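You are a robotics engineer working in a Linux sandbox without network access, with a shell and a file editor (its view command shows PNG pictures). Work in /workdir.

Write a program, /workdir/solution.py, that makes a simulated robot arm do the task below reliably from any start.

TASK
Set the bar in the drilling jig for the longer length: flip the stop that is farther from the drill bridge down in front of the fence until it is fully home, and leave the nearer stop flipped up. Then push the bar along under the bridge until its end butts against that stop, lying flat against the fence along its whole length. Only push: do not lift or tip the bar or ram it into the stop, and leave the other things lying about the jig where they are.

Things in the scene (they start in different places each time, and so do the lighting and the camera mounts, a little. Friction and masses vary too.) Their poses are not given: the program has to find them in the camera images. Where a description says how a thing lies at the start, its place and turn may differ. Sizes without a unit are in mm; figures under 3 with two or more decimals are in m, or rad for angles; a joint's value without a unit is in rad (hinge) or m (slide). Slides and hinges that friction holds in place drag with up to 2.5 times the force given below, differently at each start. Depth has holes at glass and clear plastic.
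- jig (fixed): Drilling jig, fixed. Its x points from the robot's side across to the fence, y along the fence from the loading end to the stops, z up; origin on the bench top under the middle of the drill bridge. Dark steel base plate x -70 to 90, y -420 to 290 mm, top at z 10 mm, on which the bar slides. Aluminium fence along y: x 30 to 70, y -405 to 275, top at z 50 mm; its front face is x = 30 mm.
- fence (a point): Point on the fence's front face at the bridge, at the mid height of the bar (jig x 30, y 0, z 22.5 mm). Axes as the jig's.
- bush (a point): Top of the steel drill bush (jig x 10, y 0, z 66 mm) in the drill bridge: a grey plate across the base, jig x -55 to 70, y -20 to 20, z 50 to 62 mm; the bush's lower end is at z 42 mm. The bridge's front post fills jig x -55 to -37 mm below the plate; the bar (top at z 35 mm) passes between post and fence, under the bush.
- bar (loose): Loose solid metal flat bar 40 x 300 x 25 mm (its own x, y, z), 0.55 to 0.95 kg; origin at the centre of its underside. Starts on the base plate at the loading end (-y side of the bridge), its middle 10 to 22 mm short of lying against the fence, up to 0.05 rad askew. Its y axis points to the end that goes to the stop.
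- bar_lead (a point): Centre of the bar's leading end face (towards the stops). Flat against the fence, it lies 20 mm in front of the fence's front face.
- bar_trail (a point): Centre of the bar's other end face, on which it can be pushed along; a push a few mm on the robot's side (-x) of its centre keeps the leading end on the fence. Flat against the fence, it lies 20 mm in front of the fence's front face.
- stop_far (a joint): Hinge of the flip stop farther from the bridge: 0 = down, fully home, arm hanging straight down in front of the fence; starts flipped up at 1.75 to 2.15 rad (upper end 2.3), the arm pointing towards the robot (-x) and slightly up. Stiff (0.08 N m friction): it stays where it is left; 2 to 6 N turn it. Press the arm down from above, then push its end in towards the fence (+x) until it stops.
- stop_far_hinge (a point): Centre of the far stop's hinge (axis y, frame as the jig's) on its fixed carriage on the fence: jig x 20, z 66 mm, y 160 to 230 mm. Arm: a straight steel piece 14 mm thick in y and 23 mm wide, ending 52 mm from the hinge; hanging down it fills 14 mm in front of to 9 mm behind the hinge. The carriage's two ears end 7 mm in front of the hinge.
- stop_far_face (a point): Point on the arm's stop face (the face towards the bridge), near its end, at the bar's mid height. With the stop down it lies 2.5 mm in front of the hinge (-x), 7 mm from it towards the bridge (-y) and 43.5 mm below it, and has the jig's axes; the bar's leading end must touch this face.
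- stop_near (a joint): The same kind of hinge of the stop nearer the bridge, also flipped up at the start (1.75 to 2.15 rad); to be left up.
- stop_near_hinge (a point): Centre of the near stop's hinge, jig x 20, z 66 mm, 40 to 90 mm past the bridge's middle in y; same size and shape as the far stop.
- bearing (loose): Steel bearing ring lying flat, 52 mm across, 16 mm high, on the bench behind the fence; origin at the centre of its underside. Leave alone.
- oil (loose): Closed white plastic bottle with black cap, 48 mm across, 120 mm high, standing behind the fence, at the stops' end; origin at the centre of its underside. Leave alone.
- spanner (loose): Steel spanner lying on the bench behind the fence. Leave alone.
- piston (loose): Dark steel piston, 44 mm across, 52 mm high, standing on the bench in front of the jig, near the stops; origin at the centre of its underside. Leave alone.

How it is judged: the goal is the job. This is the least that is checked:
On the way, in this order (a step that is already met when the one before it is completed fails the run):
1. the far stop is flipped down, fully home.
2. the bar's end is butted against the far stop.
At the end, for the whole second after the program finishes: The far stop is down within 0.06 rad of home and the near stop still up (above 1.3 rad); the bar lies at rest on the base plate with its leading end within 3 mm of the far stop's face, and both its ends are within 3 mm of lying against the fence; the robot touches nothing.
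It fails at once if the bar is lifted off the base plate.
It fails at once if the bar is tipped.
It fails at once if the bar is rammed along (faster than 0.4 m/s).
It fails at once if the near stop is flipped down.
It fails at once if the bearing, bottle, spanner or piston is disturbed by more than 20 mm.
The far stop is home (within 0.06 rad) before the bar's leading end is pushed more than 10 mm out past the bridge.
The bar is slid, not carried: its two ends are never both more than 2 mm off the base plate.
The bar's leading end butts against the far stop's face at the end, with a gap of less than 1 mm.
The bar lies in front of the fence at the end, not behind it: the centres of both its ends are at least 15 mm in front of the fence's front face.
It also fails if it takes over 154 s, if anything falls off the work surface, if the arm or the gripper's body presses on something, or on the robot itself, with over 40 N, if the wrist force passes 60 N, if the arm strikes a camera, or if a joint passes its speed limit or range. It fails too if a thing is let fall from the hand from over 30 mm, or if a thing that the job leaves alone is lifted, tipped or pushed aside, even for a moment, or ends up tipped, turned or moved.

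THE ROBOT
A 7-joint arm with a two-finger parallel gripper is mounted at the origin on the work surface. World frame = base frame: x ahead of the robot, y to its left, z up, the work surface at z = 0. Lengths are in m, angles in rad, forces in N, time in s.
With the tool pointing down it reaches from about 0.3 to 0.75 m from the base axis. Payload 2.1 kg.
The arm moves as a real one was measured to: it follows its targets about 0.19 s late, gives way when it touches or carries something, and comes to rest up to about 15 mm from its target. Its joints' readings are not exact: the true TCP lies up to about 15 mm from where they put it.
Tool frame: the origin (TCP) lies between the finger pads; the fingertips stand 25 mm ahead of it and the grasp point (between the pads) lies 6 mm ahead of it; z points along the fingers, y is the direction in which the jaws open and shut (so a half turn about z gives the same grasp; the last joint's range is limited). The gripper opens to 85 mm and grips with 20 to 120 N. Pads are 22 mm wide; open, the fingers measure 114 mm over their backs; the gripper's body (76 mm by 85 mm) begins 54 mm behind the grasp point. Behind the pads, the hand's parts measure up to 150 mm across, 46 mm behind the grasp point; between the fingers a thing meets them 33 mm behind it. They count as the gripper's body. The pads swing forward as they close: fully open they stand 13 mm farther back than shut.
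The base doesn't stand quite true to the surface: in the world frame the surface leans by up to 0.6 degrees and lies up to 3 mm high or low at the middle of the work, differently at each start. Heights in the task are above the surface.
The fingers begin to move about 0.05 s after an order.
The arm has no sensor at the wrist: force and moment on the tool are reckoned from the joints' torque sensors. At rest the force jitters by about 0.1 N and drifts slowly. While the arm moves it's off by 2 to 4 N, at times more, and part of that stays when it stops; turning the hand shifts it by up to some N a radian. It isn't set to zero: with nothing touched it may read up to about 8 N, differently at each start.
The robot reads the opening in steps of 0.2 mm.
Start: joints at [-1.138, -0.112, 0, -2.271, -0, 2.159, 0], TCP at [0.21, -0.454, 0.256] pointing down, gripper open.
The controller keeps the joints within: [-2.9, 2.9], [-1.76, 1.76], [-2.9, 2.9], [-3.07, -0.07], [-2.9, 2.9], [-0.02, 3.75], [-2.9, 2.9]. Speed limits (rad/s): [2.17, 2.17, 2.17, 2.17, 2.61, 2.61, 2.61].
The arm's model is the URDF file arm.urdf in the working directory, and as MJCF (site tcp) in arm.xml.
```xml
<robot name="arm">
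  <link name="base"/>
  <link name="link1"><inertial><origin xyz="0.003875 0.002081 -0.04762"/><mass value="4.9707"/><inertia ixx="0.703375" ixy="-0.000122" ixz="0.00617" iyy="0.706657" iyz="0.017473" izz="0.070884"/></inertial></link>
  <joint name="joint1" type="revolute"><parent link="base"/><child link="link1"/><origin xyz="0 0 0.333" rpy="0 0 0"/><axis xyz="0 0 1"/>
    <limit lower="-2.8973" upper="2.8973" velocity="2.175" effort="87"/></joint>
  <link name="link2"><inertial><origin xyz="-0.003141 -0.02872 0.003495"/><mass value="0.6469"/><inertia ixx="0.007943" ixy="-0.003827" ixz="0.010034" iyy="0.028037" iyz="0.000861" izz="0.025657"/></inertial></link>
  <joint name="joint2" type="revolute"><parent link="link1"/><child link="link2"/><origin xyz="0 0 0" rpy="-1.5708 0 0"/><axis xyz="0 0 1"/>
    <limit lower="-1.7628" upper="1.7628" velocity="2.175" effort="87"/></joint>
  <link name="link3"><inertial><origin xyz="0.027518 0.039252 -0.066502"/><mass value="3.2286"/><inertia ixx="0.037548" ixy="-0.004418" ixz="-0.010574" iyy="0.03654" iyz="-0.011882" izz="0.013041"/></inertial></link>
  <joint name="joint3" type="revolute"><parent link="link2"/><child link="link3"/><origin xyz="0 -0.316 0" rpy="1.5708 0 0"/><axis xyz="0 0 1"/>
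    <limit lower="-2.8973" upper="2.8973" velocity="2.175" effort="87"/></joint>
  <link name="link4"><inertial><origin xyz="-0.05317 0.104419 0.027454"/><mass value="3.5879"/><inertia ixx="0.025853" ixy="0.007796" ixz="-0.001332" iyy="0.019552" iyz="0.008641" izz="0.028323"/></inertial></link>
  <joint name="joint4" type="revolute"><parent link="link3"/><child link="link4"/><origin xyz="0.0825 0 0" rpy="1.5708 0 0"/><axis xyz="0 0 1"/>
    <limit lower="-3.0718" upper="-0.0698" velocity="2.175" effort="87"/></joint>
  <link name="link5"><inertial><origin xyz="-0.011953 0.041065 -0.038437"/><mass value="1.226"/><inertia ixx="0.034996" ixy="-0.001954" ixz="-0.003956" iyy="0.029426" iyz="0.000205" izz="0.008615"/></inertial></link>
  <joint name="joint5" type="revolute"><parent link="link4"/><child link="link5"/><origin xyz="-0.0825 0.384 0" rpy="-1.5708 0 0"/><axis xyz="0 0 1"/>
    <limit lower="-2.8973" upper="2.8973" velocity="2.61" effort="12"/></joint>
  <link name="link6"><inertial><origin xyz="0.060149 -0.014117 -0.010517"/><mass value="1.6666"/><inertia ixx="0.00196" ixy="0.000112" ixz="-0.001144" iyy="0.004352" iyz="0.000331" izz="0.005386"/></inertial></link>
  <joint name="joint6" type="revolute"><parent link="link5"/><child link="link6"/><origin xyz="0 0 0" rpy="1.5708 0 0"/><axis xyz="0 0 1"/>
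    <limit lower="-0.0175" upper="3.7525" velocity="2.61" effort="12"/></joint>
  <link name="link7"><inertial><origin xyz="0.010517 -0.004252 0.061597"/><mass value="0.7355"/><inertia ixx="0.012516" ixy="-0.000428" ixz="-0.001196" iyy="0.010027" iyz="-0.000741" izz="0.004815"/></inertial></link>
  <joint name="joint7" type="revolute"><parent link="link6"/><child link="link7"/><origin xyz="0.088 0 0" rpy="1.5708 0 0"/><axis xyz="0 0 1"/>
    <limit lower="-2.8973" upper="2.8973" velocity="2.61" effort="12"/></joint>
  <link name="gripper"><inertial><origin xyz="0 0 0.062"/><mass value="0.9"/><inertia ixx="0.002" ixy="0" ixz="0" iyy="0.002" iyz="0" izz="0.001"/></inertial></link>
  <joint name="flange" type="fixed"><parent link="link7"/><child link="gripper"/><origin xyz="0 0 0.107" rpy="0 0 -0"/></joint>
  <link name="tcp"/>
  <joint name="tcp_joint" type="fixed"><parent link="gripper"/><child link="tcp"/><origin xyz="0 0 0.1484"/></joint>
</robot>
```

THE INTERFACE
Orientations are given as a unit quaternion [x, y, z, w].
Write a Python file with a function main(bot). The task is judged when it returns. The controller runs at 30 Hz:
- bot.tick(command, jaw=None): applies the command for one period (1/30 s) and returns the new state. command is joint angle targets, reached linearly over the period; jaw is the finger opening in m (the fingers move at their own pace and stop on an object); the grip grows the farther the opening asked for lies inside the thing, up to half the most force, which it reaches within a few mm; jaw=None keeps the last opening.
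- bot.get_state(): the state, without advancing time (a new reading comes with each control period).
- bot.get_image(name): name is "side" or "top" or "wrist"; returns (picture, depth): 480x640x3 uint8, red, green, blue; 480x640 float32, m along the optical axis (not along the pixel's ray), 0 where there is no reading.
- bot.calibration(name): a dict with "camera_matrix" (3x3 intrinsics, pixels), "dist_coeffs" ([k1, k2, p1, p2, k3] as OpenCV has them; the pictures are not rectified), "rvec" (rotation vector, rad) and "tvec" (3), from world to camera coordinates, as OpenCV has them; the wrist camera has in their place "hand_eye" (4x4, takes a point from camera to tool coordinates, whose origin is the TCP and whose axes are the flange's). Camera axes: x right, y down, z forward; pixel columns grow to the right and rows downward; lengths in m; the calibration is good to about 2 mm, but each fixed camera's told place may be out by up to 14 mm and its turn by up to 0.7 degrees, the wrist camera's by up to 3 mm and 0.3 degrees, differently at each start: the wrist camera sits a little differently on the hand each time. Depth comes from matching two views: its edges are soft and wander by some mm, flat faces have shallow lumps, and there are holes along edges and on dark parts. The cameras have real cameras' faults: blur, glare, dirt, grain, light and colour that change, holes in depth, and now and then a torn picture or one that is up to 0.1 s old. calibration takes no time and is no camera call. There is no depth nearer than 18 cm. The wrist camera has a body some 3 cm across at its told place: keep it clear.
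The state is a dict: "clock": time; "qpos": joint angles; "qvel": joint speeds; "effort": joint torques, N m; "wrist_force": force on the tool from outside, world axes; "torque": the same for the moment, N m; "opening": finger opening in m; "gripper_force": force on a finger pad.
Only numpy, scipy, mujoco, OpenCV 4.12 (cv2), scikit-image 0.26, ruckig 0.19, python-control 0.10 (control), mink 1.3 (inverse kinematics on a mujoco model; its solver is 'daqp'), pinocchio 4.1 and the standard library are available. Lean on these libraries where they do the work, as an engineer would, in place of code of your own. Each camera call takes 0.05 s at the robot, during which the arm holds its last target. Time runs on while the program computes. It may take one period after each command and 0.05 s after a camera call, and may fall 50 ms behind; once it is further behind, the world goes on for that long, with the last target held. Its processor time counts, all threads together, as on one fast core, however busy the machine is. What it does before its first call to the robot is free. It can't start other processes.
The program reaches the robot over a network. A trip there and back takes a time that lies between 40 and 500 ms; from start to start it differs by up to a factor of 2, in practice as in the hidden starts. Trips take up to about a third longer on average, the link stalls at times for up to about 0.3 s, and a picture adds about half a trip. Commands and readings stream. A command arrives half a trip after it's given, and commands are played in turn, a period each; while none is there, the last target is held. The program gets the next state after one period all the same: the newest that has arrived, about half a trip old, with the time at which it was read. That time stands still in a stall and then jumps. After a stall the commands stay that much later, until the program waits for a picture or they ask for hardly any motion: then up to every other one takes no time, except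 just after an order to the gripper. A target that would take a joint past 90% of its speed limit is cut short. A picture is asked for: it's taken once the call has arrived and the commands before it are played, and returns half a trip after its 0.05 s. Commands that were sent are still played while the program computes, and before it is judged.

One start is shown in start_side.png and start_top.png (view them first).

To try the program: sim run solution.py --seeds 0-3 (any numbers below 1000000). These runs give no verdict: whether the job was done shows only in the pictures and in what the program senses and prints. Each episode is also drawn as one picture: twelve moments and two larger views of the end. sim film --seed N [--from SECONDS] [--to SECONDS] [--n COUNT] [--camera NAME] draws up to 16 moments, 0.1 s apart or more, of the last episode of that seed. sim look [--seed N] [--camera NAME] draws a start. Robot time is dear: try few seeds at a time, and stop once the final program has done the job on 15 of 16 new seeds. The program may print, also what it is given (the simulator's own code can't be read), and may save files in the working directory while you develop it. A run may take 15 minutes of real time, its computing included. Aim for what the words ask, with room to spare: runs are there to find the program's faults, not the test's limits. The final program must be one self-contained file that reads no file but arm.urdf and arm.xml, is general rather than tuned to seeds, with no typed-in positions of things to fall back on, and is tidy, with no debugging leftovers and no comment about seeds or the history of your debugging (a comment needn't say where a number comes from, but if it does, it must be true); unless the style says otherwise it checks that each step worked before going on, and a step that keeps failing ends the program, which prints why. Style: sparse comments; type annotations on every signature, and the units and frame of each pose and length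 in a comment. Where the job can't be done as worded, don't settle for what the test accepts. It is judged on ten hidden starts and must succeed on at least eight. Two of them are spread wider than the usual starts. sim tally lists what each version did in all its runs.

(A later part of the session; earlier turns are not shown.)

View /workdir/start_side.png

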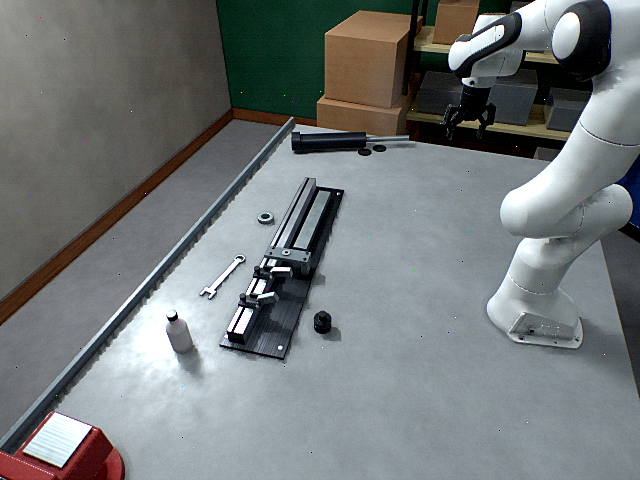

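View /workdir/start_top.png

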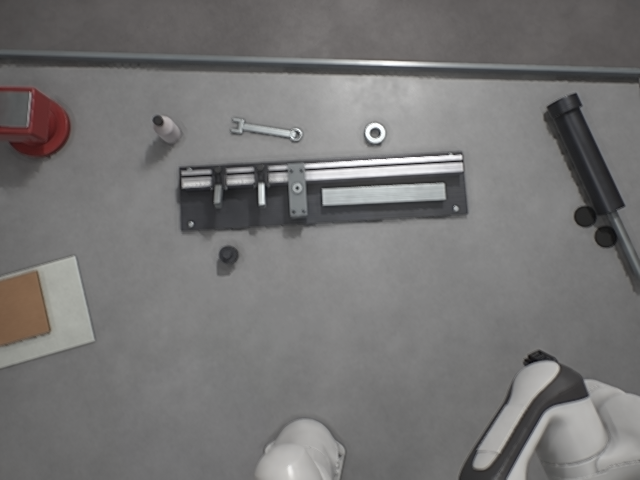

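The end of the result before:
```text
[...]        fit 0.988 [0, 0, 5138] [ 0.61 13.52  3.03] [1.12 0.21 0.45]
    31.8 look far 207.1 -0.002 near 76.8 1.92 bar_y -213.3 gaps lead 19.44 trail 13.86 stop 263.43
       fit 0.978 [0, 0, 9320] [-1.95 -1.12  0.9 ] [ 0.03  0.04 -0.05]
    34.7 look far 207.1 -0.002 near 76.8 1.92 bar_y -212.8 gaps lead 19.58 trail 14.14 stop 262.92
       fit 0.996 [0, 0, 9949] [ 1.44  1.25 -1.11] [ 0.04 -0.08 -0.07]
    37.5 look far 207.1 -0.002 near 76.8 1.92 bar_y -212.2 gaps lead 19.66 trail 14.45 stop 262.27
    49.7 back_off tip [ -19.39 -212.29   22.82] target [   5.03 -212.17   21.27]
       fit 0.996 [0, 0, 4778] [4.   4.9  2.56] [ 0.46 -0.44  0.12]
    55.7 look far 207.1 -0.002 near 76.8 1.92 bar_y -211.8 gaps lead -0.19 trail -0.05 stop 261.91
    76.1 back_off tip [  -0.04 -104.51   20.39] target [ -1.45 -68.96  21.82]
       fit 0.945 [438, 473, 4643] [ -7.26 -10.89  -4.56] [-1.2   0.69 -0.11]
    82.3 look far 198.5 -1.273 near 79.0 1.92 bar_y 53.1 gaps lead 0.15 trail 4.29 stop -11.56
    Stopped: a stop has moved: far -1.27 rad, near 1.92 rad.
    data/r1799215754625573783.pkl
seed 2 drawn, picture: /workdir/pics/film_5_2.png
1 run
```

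View /workdir/pics/film_5_2.png

View /workdir/m2.png

```bash
cd /workdir; cat > looks.py <<'E'
import pickle,sys,glob,numpy as np,cv2
f=sys.argv[1] if len(sys.argv)>1 else sorted(glob.glob('data/r*'))[-1]
im=[l[1][0][...,::-1] for l in pickle.load(open(f,'rb'))['looks']]
im+=[im[0]*0]*(-len(im)%3)
cv2.imwrite('m.png',np.vstack([np.hstack(im[i:i+3]) for i in range(0,len(im),3)]))
E
python looks.py
```

View /workdir/m.png

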